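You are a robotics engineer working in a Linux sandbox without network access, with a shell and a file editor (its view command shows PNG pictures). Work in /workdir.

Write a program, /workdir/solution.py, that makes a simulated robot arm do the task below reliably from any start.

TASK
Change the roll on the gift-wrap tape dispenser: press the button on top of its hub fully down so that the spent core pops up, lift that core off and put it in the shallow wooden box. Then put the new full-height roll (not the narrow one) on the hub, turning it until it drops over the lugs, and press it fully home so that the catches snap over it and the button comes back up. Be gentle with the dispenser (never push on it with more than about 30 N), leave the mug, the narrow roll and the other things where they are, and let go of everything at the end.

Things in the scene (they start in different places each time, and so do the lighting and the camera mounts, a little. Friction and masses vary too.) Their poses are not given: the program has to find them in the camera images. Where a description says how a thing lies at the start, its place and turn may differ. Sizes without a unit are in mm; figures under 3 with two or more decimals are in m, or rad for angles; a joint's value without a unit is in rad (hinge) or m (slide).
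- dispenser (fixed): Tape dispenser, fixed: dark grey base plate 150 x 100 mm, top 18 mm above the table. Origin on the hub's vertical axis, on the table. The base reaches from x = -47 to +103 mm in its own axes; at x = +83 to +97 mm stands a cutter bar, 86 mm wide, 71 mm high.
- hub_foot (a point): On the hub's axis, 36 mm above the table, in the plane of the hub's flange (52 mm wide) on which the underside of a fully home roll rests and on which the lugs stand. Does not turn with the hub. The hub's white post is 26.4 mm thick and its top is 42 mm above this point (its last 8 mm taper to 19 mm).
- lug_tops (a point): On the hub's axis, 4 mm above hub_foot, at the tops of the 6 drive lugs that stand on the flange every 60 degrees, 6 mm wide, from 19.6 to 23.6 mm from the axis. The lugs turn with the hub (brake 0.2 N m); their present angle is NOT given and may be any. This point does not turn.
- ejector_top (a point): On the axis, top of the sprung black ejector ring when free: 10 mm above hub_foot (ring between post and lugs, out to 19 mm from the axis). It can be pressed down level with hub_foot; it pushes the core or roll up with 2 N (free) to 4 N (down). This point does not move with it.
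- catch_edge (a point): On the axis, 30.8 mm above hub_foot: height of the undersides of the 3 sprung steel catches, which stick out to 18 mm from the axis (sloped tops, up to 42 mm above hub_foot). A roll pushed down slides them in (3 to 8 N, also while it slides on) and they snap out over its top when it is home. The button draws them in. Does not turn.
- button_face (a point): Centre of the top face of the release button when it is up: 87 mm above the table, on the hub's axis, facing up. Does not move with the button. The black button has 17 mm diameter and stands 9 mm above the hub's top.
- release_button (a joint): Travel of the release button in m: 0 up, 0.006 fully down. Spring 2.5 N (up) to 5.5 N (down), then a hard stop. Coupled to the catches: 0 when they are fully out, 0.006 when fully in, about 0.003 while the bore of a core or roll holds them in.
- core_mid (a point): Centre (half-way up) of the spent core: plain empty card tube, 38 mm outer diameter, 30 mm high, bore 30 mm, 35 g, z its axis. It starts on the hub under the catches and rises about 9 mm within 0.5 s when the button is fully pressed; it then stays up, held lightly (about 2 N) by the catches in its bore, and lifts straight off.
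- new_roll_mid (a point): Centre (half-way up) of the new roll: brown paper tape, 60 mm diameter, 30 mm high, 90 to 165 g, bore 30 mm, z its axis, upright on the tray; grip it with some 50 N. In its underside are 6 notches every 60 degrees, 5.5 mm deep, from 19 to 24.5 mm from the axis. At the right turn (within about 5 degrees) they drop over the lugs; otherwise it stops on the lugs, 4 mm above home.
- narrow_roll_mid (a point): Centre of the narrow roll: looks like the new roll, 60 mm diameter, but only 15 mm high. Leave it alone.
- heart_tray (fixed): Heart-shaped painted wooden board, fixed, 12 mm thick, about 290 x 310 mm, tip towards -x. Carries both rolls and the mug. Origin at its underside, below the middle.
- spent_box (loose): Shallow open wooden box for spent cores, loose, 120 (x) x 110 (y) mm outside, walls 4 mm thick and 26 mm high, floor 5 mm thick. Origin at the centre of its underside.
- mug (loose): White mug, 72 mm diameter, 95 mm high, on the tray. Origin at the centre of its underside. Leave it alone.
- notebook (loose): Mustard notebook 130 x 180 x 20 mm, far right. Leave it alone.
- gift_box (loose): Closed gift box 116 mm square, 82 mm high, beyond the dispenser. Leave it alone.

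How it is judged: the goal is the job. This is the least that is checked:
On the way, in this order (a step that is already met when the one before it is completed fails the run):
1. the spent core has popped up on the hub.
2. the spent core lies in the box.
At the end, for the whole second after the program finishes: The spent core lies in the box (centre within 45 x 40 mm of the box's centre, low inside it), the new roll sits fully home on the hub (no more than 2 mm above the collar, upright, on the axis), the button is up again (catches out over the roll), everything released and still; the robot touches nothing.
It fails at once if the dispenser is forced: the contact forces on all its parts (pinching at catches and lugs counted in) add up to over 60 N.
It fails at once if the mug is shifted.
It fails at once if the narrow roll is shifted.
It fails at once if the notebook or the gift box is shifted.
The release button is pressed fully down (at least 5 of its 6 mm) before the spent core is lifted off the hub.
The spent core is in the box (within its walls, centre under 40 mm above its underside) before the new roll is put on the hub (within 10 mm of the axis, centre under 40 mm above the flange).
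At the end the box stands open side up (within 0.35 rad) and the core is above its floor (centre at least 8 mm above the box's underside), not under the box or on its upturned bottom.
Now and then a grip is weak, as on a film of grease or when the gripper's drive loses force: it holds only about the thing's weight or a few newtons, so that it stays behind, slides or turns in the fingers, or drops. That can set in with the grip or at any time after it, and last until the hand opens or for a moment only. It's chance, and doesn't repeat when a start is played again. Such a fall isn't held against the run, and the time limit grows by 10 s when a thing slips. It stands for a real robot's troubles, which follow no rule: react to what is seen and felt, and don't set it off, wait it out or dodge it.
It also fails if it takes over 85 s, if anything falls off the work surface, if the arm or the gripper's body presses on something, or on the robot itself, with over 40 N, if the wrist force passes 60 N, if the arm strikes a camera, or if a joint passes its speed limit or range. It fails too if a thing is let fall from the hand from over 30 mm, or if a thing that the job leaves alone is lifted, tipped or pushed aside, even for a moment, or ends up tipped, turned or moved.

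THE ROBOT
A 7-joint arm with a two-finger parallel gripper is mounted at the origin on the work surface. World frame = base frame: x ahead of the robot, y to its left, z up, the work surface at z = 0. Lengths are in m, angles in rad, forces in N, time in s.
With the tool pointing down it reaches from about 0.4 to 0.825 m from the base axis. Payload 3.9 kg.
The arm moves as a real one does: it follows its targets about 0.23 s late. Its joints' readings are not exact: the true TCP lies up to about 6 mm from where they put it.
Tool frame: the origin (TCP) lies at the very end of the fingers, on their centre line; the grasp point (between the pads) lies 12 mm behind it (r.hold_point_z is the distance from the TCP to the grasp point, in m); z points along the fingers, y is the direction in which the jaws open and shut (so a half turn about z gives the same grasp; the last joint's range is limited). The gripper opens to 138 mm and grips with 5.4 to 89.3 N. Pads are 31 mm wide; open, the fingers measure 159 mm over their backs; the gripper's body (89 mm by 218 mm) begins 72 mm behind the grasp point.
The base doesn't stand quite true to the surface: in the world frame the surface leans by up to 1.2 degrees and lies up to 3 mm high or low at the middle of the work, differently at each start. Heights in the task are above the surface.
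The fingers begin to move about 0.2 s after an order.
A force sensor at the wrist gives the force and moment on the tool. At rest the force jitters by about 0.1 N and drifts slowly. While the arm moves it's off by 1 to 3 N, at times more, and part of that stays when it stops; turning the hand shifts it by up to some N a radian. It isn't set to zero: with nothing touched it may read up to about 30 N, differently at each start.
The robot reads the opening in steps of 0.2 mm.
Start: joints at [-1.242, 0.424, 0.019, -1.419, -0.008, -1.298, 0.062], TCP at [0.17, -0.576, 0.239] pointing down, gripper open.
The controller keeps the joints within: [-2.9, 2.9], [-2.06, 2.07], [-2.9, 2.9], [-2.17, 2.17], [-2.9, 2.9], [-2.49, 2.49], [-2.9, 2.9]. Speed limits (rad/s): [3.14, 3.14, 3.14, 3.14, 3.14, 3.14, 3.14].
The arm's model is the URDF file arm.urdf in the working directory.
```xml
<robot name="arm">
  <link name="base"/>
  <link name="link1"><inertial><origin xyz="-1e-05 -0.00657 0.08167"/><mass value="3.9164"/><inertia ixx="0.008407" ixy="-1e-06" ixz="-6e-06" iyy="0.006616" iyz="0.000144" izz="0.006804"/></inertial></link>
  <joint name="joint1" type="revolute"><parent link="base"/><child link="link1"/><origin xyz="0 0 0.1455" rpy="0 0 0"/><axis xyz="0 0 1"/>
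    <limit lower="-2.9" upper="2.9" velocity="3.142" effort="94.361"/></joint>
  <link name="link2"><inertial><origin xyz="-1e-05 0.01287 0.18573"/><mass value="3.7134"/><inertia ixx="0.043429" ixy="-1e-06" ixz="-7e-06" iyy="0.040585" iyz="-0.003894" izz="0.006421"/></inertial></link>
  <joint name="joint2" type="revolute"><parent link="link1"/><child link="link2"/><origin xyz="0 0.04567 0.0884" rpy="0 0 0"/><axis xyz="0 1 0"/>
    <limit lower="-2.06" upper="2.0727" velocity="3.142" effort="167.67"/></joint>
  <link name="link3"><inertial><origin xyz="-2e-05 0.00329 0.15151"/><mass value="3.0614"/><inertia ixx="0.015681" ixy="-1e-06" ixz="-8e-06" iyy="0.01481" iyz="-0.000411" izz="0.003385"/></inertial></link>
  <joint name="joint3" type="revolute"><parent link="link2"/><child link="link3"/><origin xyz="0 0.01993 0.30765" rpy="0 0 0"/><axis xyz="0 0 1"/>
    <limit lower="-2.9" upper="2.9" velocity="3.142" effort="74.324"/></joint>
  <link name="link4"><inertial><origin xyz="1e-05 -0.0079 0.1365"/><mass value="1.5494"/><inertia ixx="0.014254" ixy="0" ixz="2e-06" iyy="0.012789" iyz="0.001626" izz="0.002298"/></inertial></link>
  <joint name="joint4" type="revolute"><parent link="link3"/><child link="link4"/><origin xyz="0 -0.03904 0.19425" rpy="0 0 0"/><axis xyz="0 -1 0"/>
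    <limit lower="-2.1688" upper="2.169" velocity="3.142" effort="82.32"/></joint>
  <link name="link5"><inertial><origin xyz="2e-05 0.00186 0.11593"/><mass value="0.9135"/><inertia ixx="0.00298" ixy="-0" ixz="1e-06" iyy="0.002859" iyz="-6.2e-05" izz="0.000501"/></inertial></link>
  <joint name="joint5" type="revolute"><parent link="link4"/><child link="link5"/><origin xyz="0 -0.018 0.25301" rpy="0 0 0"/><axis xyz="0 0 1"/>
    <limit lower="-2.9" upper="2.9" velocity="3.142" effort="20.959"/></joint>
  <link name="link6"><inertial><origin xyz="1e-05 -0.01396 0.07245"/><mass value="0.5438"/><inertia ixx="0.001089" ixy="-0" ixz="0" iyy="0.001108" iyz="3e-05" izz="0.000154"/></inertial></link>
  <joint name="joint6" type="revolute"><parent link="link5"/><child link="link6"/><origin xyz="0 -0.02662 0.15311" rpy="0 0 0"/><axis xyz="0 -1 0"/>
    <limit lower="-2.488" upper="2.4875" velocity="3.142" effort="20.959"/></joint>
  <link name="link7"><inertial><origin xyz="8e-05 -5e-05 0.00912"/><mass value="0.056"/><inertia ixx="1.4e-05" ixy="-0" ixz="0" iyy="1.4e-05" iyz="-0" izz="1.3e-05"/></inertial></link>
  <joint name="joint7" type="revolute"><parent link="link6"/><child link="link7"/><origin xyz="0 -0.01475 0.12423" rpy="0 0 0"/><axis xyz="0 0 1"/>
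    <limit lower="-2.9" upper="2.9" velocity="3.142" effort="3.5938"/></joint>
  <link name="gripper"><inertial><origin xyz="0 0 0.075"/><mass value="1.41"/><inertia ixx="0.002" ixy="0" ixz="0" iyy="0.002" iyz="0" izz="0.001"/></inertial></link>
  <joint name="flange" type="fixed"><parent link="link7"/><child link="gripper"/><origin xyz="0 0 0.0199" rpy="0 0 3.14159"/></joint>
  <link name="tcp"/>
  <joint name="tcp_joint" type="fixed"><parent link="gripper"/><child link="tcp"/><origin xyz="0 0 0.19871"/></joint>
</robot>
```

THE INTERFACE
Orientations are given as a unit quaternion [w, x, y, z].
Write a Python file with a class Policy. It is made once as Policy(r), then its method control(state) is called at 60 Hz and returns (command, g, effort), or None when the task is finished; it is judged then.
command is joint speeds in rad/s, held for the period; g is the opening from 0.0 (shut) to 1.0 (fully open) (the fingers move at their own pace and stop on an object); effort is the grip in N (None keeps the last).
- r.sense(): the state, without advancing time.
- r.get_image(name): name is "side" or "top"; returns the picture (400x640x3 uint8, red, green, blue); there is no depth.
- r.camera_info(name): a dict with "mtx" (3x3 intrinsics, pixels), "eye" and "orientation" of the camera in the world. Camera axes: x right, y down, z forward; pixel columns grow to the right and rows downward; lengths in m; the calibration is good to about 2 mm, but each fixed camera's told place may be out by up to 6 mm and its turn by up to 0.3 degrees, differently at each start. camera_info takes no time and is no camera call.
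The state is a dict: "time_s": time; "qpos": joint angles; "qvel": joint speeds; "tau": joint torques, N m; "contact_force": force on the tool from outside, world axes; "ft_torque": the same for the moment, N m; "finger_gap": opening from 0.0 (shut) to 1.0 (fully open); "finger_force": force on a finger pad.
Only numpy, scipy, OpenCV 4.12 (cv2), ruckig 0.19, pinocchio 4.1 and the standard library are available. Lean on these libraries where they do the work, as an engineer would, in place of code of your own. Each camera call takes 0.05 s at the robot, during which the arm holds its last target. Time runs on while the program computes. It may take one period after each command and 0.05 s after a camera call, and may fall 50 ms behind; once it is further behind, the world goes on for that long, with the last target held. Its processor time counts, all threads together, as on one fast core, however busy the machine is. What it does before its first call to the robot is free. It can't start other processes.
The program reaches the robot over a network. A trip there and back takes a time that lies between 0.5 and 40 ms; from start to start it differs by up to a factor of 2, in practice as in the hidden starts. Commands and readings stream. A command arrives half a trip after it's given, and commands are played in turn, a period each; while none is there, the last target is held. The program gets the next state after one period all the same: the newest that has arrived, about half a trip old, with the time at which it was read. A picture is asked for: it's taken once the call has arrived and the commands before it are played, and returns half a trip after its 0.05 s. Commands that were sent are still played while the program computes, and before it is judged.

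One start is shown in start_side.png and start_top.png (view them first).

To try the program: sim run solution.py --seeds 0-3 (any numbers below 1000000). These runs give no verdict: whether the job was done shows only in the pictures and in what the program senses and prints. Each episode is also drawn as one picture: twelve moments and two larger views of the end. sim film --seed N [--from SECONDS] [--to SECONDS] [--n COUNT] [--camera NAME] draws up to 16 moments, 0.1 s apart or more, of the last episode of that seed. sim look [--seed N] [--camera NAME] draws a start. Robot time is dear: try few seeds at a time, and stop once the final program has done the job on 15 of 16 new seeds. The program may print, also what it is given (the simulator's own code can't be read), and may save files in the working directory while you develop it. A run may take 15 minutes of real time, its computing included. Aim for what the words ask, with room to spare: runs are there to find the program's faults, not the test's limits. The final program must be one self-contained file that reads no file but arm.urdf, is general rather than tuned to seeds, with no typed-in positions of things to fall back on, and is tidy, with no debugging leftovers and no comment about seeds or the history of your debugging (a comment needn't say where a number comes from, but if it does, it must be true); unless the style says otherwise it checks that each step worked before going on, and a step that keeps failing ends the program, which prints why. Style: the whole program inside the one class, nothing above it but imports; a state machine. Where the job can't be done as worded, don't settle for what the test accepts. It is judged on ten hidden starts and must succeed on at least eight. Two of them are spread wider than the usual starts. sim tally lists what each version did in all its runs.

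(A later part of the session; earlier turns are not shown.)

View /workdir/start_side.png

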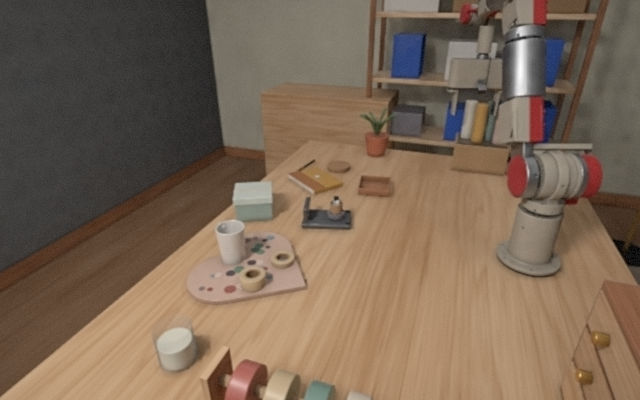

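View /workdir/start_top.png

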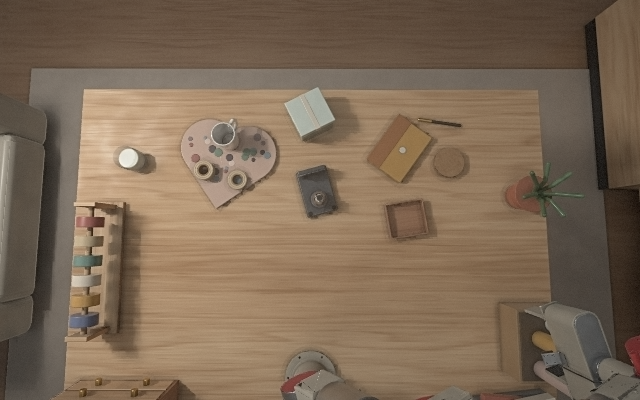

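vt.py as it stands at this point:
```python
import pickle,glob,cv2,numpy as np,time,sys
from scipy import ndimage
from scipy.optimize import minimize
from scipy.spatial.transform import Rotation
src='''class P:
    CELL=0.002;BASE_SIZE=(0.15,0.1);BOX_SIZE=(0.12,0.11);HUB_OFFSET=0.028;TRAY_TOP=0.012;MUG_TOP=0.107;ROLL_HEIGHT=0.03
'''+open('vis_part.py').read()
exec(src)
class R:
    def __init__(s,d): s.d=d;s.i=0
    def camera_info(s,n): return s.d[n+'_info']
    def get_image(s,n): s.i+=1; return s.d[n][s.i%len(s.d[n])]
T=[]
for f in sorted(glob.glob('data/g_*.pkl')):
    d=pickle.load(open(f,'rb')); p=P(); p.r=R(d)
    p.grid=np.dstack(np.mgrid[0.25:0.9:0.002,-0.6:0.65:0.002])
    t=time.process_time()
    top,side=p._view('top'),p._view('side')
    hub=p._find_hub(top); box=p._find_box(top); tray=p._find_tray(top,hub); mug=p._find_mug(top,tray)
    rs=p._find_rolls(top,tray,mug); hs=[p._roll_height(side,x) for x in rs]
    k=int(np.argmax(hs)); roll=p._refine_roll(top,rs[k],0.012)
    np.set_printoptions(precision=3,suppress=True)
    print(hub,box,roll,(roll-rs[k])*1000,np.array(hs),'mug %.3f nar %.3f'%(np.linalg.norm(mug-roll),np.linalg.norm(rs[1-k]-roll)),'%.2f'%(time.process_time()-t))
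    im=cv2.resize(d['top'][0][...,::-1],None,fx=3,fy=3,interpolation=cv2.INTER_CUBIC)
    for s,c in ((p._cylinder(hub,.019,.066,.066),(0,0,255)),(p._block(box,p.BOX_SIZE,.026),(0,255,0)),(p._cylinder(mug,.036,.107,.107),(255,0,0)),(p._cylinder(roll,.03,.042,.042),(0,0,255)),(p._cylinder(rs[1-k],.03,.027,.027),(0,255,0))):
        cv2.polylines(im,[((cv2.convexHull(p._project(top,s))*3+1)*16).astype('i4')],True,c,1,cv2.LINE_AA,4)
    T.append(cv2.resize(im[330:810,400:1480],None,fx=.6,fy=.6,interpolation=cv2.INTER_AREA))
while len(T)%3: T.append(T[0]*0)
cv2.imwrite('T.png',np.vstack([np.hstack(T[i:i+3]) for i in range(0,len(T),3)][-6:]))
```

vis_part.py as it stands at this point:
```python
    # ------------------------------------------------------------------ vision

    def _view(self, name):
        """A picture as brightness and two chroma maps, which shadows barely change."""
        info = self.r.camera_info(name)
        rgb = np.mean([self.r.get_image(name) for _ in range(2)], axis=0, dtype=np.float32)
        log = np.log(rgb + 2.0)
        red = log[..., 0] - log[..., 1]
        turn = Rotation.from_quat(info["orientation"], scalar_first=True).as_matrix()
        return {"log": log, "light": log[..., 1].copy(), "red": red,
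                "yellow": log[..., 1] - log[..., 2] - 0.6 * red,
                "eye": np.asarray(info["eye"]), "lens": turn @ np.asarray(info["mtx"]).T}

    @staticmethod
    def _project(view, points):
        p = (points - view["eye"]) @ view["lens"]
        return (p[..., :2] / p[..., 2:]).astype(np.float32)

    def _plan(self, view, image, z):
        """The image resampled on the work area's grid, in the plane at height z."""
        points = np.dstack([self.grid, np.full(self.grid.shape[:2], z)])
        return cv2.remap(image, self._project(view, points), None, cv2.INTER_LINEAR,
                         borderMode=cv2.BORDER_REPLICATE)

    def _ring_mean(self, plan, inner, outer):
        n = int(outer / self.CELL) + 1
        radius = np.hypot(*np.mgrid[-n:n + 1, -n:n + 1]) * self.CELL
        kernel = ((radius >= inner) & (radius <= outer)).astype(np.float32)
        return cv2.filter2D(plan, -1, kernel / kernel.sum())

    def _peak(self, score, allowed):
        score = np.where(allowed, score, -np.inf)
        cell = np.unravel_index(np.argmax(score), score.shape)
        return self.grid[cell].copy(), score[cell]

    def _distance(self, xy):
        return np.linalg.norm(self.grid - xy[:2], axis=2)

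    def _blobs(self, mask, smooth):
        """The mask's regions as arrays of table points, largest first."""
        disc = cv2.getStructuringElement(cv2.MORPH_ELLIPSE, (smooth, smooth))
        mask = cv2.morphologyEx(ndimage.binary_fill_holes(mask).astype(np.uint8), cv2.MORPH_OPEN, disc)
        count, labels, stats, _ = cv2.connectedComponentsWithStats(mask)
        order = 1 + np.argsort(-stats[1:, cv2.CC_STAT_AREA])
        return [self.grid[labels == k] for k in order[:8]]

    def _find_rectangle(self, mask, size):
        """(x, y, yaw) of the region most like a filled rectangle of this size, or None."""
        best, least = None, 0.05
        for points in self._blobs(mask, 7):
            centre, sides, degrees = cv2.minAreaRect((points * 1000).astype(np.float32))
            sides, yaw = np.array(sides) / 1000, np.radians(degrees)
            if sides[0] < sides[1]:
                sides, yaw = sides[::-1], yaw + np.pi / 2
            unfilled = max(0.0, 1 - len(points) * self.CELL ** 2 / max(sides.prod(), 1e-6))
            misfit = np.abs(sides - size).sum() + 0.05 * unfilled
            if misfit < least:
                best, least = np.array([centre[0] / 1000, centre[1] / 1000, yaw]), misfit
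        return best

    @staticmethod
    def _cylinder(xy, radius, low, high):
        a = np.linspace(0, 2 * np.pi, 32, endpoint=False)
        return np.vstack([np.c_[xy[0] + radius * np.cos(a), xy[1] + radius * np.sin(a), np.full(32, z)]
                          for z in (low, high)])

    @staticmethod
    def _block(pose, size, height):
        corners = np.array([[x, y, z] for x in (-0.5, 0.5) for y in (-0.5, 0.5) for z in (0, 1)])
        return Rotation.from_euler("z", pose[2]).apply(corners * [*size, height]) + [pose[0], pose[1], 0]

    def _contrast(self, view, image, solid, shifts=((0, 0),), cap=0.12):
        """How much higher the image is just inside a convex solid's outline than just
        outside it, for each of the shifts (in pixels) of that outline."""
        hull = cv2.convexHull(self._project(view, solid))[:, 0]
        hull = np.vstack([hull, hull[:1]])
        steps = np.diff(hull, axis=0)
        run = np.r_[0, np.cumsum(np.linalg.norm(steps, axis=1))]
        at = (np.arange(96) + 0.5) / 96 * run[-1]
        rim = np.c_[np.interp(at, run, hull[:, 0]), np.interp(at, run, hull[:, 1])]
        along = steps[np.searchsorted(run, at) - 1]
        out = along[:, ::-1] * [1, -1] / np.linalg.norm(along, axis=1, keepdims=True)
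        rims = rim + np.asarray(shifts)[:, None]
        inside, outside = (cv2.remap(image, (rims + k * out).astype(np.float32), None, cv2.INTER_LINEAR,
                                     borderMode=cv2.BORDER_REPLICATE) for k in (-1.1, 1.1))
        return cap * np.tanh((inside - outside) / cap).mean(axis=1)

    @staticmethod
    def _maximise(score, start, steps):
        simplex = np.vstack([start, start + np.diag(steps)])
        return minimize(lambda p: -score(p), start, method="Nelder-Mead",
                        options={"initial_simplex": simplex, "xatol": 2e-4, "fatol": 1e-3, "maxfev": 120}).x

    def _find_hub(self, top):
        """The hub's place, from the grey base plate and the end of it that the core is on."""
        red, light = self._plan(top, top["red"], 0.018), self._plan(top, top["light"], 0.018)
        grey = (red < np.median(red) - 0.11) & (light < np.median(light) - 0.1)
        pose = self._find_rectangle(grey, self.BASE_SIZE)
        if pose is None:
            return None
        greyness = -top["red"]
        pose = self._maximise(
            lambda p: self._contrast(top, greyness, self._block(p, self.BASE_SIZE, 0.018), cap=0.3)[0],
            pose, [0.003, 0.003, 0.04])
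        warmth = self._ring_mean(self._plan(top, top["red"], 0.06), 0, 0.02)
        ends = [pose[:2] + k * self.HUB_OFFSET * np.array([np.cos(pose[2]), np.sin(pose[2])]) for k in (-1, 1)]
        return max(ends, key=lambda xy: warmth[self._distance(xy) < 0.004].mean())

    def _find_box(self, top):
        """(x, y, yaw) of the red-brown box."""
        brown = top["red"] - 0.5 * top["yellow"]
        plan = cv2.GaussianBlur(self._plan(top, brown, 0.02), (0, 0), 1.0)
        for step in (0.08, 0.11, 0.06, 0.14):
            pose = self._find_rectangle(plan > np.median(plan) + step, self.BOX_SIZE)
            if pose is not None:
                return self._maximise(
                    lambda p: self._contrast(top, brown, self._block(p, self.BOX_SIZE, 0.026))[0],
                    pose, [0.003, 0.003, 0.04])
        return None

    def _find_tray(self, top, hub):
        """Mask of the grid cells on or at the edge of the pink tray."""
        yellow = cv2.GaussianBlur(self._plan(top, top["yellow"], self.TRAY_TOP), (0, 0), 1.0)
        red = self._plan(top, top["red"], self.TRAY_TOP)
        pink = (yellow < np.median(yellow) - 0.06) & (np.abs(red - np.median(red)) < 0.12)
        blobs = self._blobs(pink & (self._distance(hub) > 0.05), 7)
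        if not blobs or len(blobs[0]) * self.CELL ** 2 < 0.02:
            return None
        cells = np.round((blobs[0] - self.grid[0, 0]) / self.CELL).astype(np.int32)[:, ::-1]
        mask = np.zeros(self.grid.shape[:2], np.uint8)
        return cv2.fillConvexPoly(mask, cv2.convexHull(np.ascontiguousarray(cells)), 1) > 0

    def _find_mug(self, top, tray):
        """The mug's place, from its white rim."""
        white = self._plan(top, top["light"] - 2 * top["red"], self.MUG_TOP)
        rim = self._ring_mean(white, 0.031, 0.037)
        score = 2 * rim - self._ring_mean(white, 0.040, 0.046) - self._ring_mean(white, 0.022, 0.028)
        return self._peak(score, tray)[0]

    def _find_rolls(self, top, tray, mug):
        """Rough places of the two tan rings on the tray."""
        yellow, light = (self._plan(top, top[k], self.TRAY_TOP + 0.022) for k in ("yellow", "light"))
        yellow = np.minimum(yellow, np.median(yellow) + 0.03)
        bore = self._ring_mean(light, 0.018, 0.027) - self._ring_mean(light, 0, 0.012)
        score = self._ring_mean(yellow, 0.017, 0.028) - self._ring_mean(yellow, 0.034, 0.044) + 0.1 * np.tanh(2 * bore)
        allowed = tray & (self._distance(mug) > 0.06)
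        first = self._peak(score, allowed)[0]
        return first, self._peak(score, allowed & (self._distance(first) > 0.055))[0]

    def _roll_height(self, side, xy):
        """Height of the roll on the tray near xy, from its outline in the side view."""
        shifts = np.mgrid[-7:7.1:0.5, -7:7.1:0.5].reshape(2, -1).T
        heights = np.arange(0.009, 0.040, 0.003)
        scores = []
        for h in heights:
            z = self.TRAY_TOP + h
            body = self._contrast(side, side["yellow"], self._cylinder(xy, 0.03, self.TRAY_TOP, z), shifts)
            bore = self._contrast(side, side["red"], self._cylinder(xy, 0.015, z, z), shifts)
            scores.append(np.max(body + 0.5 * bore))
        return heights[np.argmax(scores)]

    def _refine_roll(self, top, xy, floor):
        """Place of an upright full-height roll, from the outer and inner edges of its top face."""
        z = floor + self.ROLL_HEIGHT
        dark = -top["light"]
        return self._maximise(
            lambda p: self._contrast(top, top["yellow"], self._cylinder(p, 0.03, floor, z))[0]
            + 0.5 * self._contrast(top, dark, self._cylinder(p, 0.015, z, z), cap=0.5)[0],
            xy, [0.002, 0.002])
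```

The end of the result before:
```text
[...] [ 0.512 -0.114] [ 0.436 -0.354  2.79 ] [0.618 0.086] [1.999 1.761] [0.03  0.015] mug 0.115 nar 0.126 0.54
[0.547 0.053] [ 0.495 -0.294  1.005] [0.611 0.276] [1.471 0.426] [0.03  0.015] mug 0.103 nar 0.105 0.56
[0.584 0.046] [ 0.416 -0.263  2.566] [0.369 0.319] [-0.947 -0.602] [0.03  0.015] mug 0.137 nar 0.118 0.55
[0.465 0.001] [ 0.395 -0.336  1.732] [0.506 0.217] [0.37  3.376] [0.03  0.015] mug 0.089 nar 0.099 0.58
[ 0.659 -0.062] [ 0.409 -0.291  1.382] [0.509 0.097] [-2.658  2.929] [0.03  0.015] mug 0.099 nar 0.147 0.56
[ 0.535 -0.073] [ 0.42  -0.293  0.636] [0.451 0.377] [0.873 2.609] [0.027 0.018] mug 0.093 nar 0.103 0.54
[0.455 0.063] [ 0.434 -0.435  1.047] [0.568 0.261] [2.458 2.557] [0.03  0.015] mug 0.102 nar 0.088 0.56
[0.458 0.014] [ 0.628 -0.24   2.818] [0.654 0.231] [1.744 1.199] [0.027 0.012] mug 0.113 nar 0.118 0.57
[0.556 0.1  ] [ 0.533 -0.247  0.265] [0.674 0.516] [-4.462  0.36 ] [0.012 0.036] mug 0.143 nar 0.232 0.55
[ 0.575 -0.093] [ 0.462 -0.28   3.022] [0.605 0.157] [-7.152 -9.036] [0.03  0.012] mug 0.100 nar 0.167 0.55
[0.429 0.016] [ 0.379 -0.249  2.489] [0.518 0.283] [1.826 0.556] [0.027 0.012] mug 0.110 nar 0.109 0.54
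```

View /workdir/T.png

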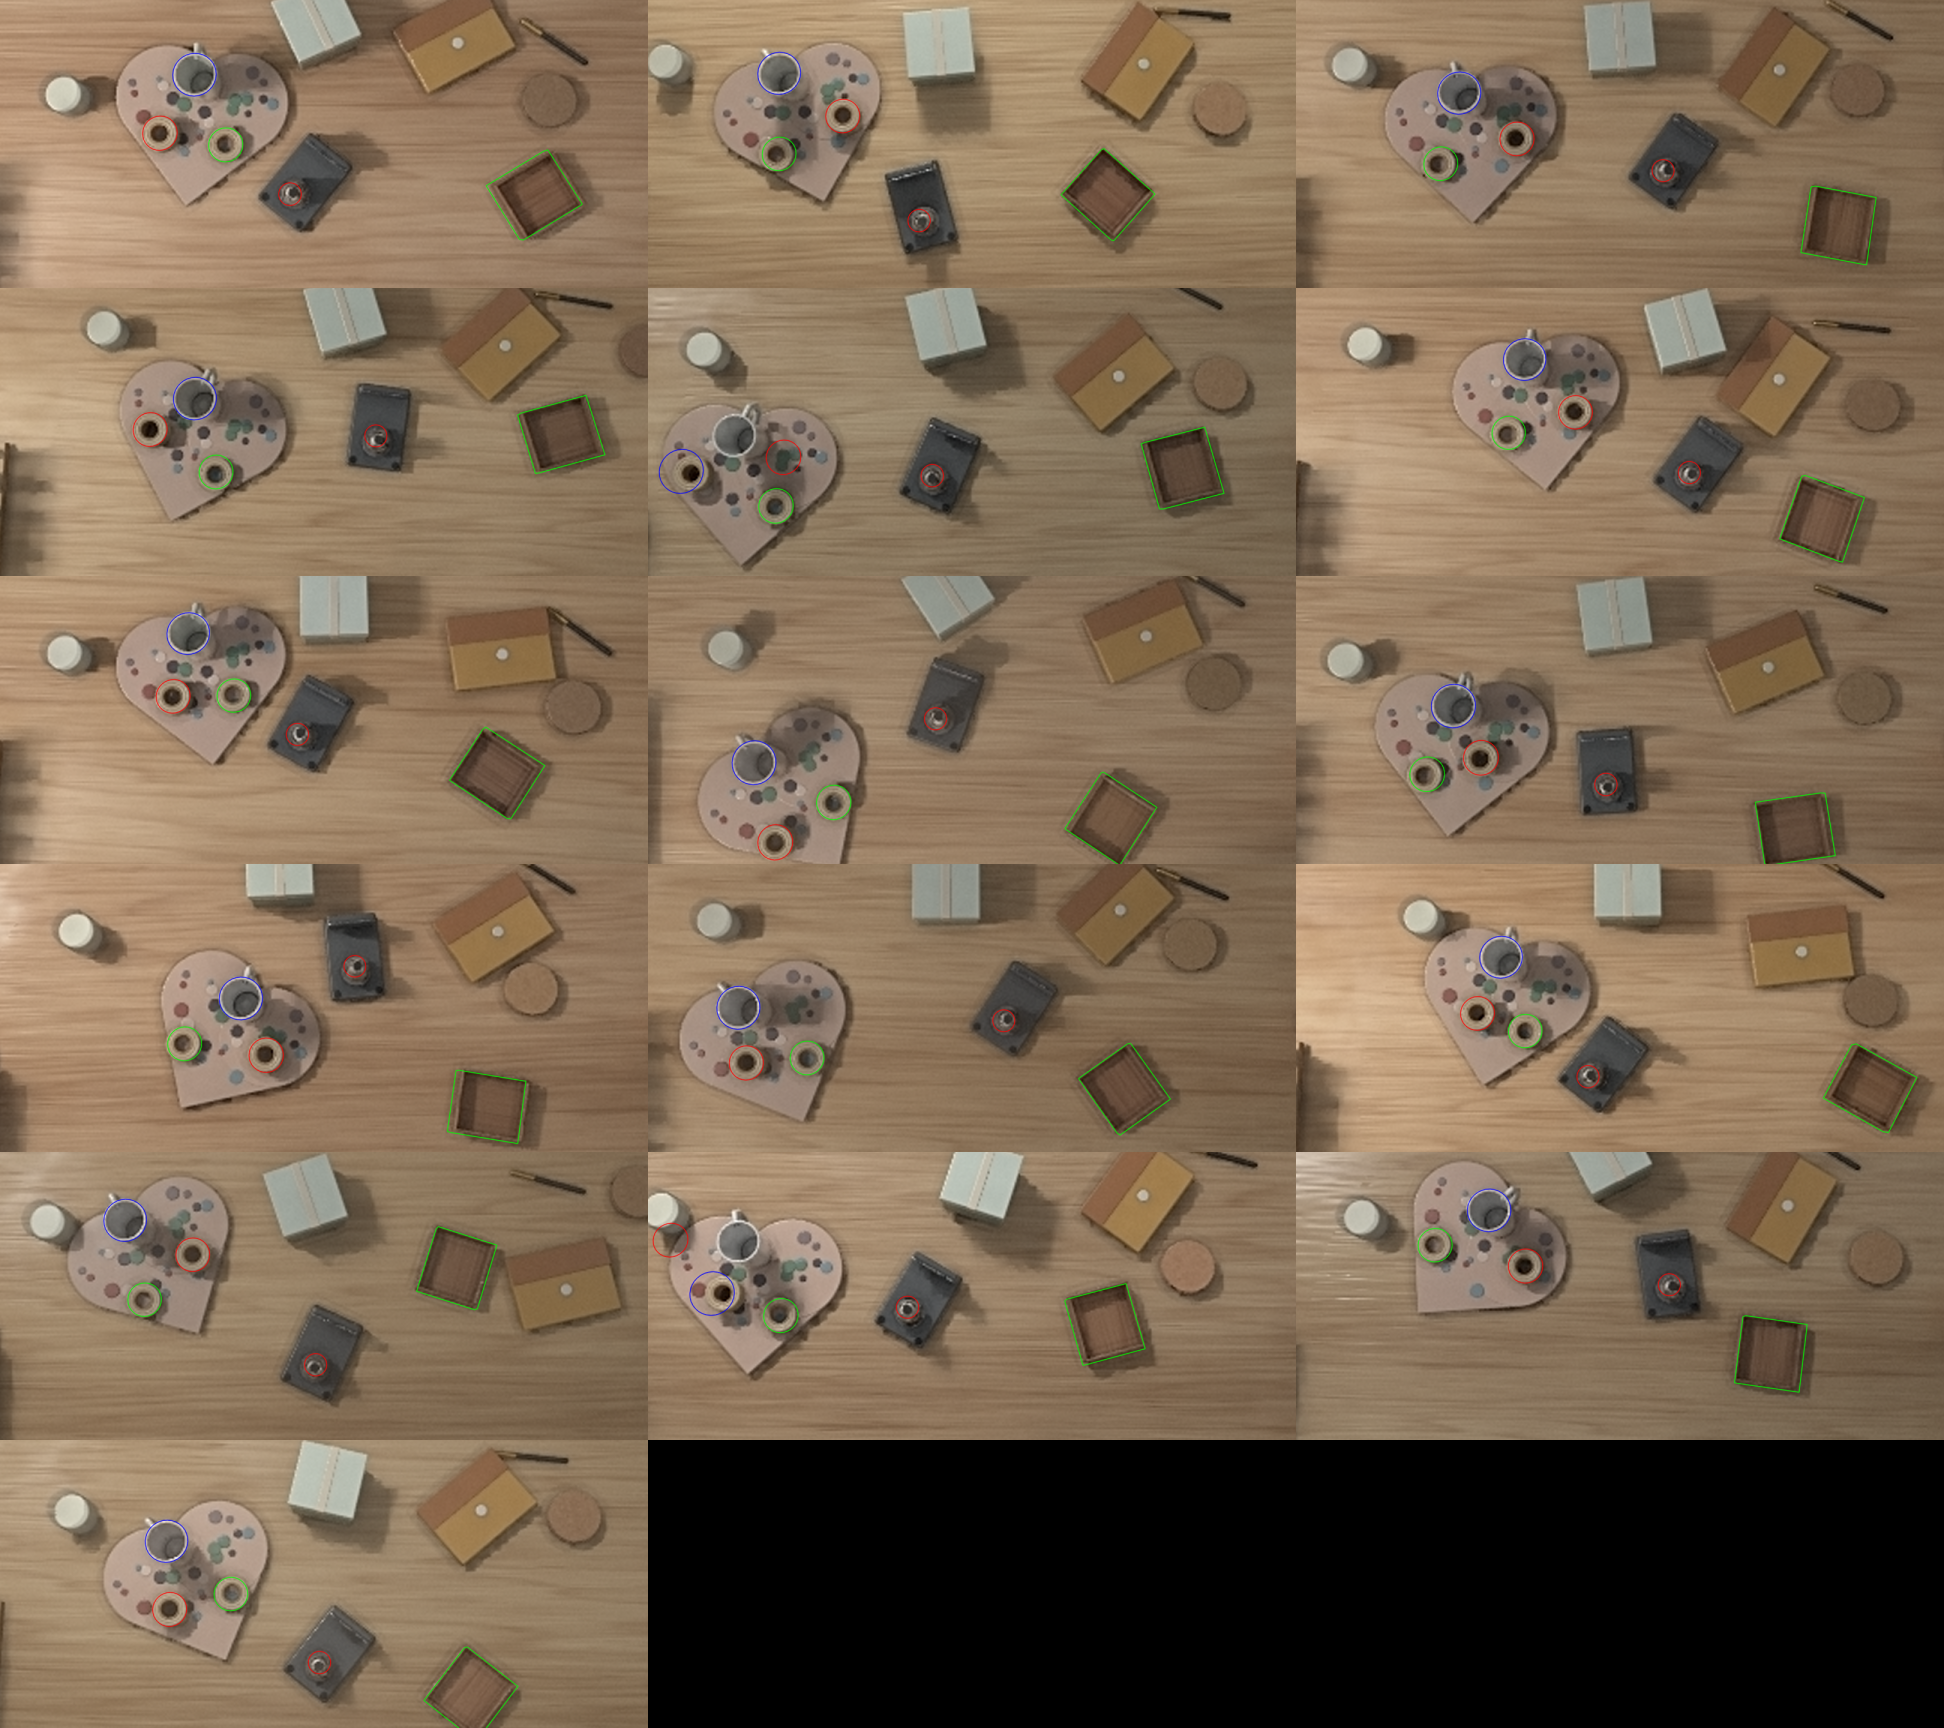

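```bash
cd /workdir; python3 - <<'E'
s=open('vis_part.py').read()
a=s.index('    def _find_mug'); b=s.index('    def _roll_height')
s=s[:a]+'''    def _around(self, plan, radius):
        """For every cell, the plan's values at 16 points on a circle around it."""
        size = plan.shape[::-1]
        angles = np.linspace(0, 2 * np.pi, 16, endpoint=False)
        return np.array([cv2.warpAffine(plan, np.array([[1, 0, -dx], [0, 1, -dy]]), size, borderMode=cv2.BORDER_REPLICATE)
                         for dx, dy in np.c_[np.cos(angles), np.sin(angles)] * radius / self.CELL])

    def _find_mug(self, top, tray):
        """The mug's place, from its white rim around a colourless inside."""
        red, light = (self._plan(top, top[k], self.MUG_TOP) for k in ("red", "light"))
        rim = np.tanh(4 * (self._around(light, 0.034) - self._around(light, 0.026))).mean(axis=0)
        pale = np.tanh(8 * (np.median(red) - self._ring_mean(red, 0, 0.036)))
        return self._peak(rim + pale, tray)[0]

    def _ring_score(self, top, z):
        """How much each cell looks like the middle of a roll's top face at height z:
        an evenly tan ring all round a darker bore."""
        red, yellow, light = (self._plan(top, top[k], z) for k in ("red", "yellow", "light"))
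        off_colour = np.abs(red - np.median(red) + 0.08) + np.abs(yellow - np.median(yellow))
        ring = self._around(cv2.GaussianBlur(light, (0, 0), 1.0), 0.022)
        bore = np.tanh(4 * (ring - self._around(light, 0.011))).mean(axis=0)
        return bore - 2 * ring.std(axis=0) - 5 * self._ring_mean(off_colour, 0.018, 0.027)

    def _find_rolls(self, top, tray, mug):
        """Rough places of the two rolls on the tray."""
        score = self._ring_score(top, self.TRAY_TOP + 0.022)
        allowed = tray & (self._distance(mug) > 0.06)
        first, s1 = self._peak(score, allowed)
        second, s2 = self._peak(score, allowed & (self._distance(first) > 0.055))
        print('%.2f %.2f %.2f'%(s1,s2,self._peak(score,(self._distance(first) > 0.03)&(self._distance(second) > 0.03)&allowed)[1]),end=' ')
        return first, second

'''+s[b:]
open('vis_part.py','w').write(s)
E
OMP_NUM_THREADS=1 python3 vt.py
cat > head_exp.py <<'E'
import numpy as np, cv2, pinocchio as pin, ruckig, pickle, time
from scipy import ndimage
from scipy.optimize import minimize
from scipy.spatial.transform import Rotation
class Policy:
    CELL=0.002;BASE_SIZE=(0.15,0.1);BOX_SIZE=(0.12,0.11);HUB_OFFSET=0.028;TRAY_TOP=0.012;MUG_TOP=0.107;ROLL_HEIGHT=0.03
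    DT=1/60
    def __init__(s,r):
        s.r=r; s.model=pin.buildModelFromUrdf('arm.urdf'); s.data=s.model.createData(); s.tcp=s.model.getFrameId('tcp')
        s.grid=np.dstack(np.mgrid[0.25:0.9:0.002,-0.6:0.65:0.002]); s.q=None; s.g=0.138; s.e=5.4; s.log=[]; s.gen=s.run(); s.tag=''; s.ims=[]
    def fk(s,q):
        pin.framesForwardKinematics(s.model,s.data,q); M=s.data.oMf[s.tcp]
        return np.r_[M.translation,np.arctan2(M.rotation[1,0],M.rotation[0,0])]
    def ik(s,p,q):
        R=Rotation.from_euler('z',p[3]).as_matrix()@np.diag([1,-1,-1]); q=q.copy(); fr=[0,1,3,4,5,6]
        for i in range(2):
            J=pin.computeFrameJacobian(s.model,s.data,q,s.tcp,pin.LOCAL_WORLD_ALIGNED); M=pin.updateFramePlacement(s.model,s.data,s.tcp)
            q[fr]+=np.linalg.solve(J[:,fr],np.r_[p[:3]-M.translation,pin.log3(R@M.rotation.T)])
        return q
    def control(s,st):
        s.st=st
        if s.q is None: s.q=st['qpos'].copy(); s.p=s.fk(s.q)
        s.x=s.fk(st['qpos']); s.F=st['contact_force']
        try: next(s.gen)
        except StopIteration:
            pickle.dump((s.log,s.ims),open('data/exp.pkl','wb')); return None
        v=np.clip((s.ik(s.p,s.q)-s.q)*60,-2,2); s.q=s.q+v/60
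        s.log.append(dict(st,p=s.p.copy(),x=s.x,q=s.q,g=s.g,tag=s.tag))
        return v,s.g/0.138,s.e
    def move(s,p,v=0.5):
        i=ruckig.InputParameter(4); i.current_position=s.p; i.target_position=p
        i.max_velocity=[v]*3+[1.8]; i.max_acceleration=[1.5]*3+[6]; i.max_jerk=[10]*3+[40]; i.synchronization=ruckig.Synchronization.Phase
        T=ruckig.Trajectory(4); ruckig.Ruckig(4).calculate(i,T)
        for t in np.arange(s.DT,T.duration+s.DT,s.DT):
            s.p=np.array(T.at_time(min(t,T.duration))[0]); yield
    def wait(s,t):
        for i in range(int(t*60)): yield
    def run(s):
        top=s._view('top'); hub=s._find_hub(top); print(hub,s.p); yield
        y0=s.p[3]+1.25
        yield from s.move([*hub,0.14,y0]); s.g=0.09; yield from s.wait(.5)
        yield from s.move([*hub,0.05,y0],0.15); yield from s.wait(1)
        c=hub.copy()
        for yaw in (y0,y0+np.pi/2,y0):
            yield from s.move([*c,0.05,yaw]); yield from s.wait(.7)
            F0=s.F.copy(); s.g=0; yield from s.wait(2.0)
            ax=np.array([np.sin(yaw),-np.cos(yaw)]); f=(s.F-F0)[:2]@ax; gap=s.st['finger_gap']*138
            print('gap',gap,f,s.st['finger_force'],s.x-s.p)
            c=c+ax*np.sign(f)*(gap-38)/2000
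            yield from s.move([*c,0.05,yaw],0.02); yield from s.wait(1); print(' gap',s.st['finger_gap']*138,(s.F-F0)[:2]@ax,c-hub)
            s.g=0.075; yield from s.wait(1)
        yield from s.move([*c,0.1,yaw],0.15); s.g=0; yield from s.wait(1.5)
        s.ims.append(s.r.get_image('side'))
        F0=s.F.copy()
        while (s.F-F0)[2]<9 and s.p[2]>0.07: s.p[2]-=0.005/60; yield
        yield from s.wait(1)
        yield from s.move([*c,0.1,yaw],0.01); yield from s.wait(.5)
        s.ims.append(s.r.get_image('side'))
E
cat head_exp.py vis_part.py > exp.py; sim run exp.py --seeds 0
```

```text
0.87 0.06 0.03 [0.495 0.043] [ 0.493 -0.38   2.099] [0.584 0.155] [ 0.166 -4.759] [0.015 0.009] mug 0.116 nar 0.135 0.66
0.60 0.43 -0.01 [0.447 0.093] [ 0.487 -0.239  0.812] [0.633 0.228] [-2.661 -1.994] [0.027 0.012] mug 0.114 nar 0.134 0.55
0.69 0.61 0.05 [ 0.536 -0.088] [ 0.448 -0.406  2.97 ] [0.591 0.169] [-1.428 -3.489] [0.03  0.015] mug 0.113 nar 0.147 0.65
0.70 0.66 -0.25 [ 0.552 -0.078] [ 0.568 -0.411  1.861] [0.557 0.319] [-0.586 -3.194] [0.015 0.03 ] mug 0.100 nar 0.139 0.61
0.61 0.54 -0.16 [0.494 0.057] [ 0.503 -0.382  0.233] [0.505 0.475] [-1.262 -4.954] [0.027 0.015] mug 0.112 nar 0.154 0.56
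0.80 0.77 0.16 [ 0.512 -0.114] [ 0.436 -0.354  2.79 ] [0.618 0.086] [-1.959 -2.164] [0.03  0.015] mug 0.115 nar 0.129 0.57
0.74 0.73 0.14 [0.547 0.053] [ 0.495 -0.294  1.005] [0.611 0.277] [-0.567 -3.479] [0.03  0.015] mug 0.103 nar 0.105 0.70
0.81 0.80 0.22 [0.584 0.046] [ 0.416 -0.263  2.566] [0.369 0.319] [ 1.053 -2.602] [0.03  0.015] mug 0.137 nar 0.119 0.68
0.81 0.79 0.21 [0.465 0.001] [ 0.395 -0.336  1.732] [0.507 0.217] [ 2.577 -2.656] [0.027 0.015] mug 0.089 nar 0.104 0.69
0.85 0.85 0.29 [ 0.659 -0.062] [ 0.409 -0.291  1.382] [0.509 0.097] [-2.596 -3.095] [0.015 0.03 ] mug 0.099 nar 0.149 0.67
0.68 0.66 0.16 [ 0.535 -0.073] [ 0.42  -0.293  0.636] [0.451 0.377] [-1.149 -3.292] [0.027 0.018] mug 0.093 nar 0.105 0.66
0.76 0.75 0.19 [0.455 0.063] [ 0.434 -0.435  1.047] [0.568 0.261] [-1.542 -3.443] [0.03  0.015] mug 0.102 nar 0.088 0.70
0.64 0.59 0.06 [0.458 0.014] [ 0.628 -0.24   2.818] [0.654 0.231] [-2.291 -2.801] [0.03  0.012] mug 0.114 nar 0.119 0.73
0.72 0.42 0.18 [0.556 0.1  ] [ 0.533 -0.247  0.265] [0.579 0.422] [-2.737 -2.349] [0.033 0.012] mug 0.092 nar 0.100 0.68
0.57 0.56 -0.04 [ 0.575 -0.093] [ 0.462 -0.28   3.022] [0.605 0.157] [-1.214 -2.916] [0.03  0.012] mug 0.101 nar 0.167 0.74
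0.57 0.56 0.07 [0.429 0.016] [ 0.379 -0.249  2.489] [0.518 0.282] [-0.269 -3.573] [0.027 0.012] mug 0.110 nar 0.113 0.69
seed 0: ran (34.12 s)
  peaks (forces smoothed over 0.04 s; joint_speed as a share of its limit): {'wrist_N': 14.35, 'joint_speed': 0.57}
  printed:
    [0.49547785 0.04264407] [ 0.17704387 -0.57378803  0.23215417 -1.27162702]
    gap 37.669646750981244 0.6122659909322641 5.401614693109877 [ 0.00200605 -0.00674523  0.00532595 -0.01097678]
     gap 37.669646750981244 1.1139339865709377 [3.57199936e-06 1.65137997e-04]
    gap 37.669646750981244 -7.881488804989842 5.431793102221398 [-0.00317352 -0.00717336  0.00426029 -0.01184377]
     gap 37.669646750981244 -8.224790278031634 [0.00016871 0.00016157]
    gap 37.466027038813785 0.8916416888256012 5.407441084535094 [ 0.00171971 -0.00700141  0.0052637  -0.00968064]
     gap 37.669646750981244 2.634719269973285 [0.00017448 0.00042849]
seed 0 drawn, picture: /workdir/pics/film_17_0.png
1 run
```

```bash
cd /workdir; python3 -c "import matplotlib; print(matplotlib.__version__)"; cat > pl.py <<'E'
import pickle,numpy as np,sys,cv2
def plot(series,t,fn,W=1800,H=190):
    out=[]
    for name,y in series:
        y=np.asarray(y,float).reshape(len(t),-1); im=np.full((H,W,3),255,'u1'); lo,hi=np.nanmin(y),np.nanmax(y); hi+=1e-9
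        X=lambda tt:60+(tt-t[0])/(t[-1]-t[0])*(W-70); Y=lambda v:H-12-(v-lo)/(hi-lo)*(H-24)
        st=1 if t[-1]-t[0]<45 else 2
        for k in np.arange(np.ceil(t[0]),t[-1],st): cv2.line(im,(int(X(k)),0),(int(X(k)),H),(225,)*3); cv2.putText(im,'%d'%k,(int(X(k)),H-2),0,.35,(0,0,0))
        for v in np.linspace(lo,hi,5): cv2.line(im,(60,int(Y(v))),(W,int(Y(v))),(225,)*3); cv2.putText(im,'%.4g'%v,(0,int(Y(v))+4),0,.4,(0,0,0))
        for j in range(y.shape[1]): cv2.polylines(im,[np.c_[X(t),Y(y[:,j])].astype('i4')],False,[(0,0,220),(0,160,0),(220,0,0),(0,0,0),(200,0,200),(0,180,180),(180,180,0)][j],1,cv2.LINE_AA)
        cv2.putText(im,name,(70,14),0,.5,(0,0,0)); out.append(im)
    cv2.imwrite(fn,np.vstack(out))
if __name__=='__main__':
    L,ims=pickle.load(open('data/exp.pkl','rb')); A=lambda k:np.array([l[k] for l in L]); t=A('time_s')
    m=t>4
    plot([(n,y[m]) for n,y in [('x-p mm',((A('x')-A('p'))[:,:3]*1000).clip(-15,15)),('qpos-q',(A('qpos')-A('q')).clip(-.03,.03)),('z',np.c_[A('x')[:,2],A('p')[:,2]]*1000),('xy',(A('x')[:,:2]-A('x')[-1,:2])*1000),('F',A('contact_force')-A('contact_force')[300]),('M',A('ft_torque')),('gap',np.c_[A('finger_gap')*138,A('g')*1000]),('ff',A('finger_force'))]],t[m],'P.png')
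    print(A('qpos')[:3],t[:10])
E
python3 pl.py
```

View /workdir/P.png

View /workdir/pics/film_17_0.png

```text
[[-1.23773531  0.43366559  0.0261393  -1.42049197 -0.00512747 -1.29604183
   0.05909796]
 [-1.23773091  0.43377788  0.02612584 -1.41971063 -0.00511124 -1.29597599
   0.05909465]
 [-1.23771346  0.43371476  0.02612744 -1.41966498 -0.00512117 -1.29596951
   0.05909202]] [0.     0.1333 0.15   0.1667 0.1833 0.2    0.2167 0.2333 0.25   0.2667]
Traceback (most recent call last):
  File "<string>", line 1, in <module>
    import matplotlib; print(matplotlib.__version__)
    ^^^^^^^^^^^^^^^^^
ModuleNotFoundError: No module named 'matplotlib'
```

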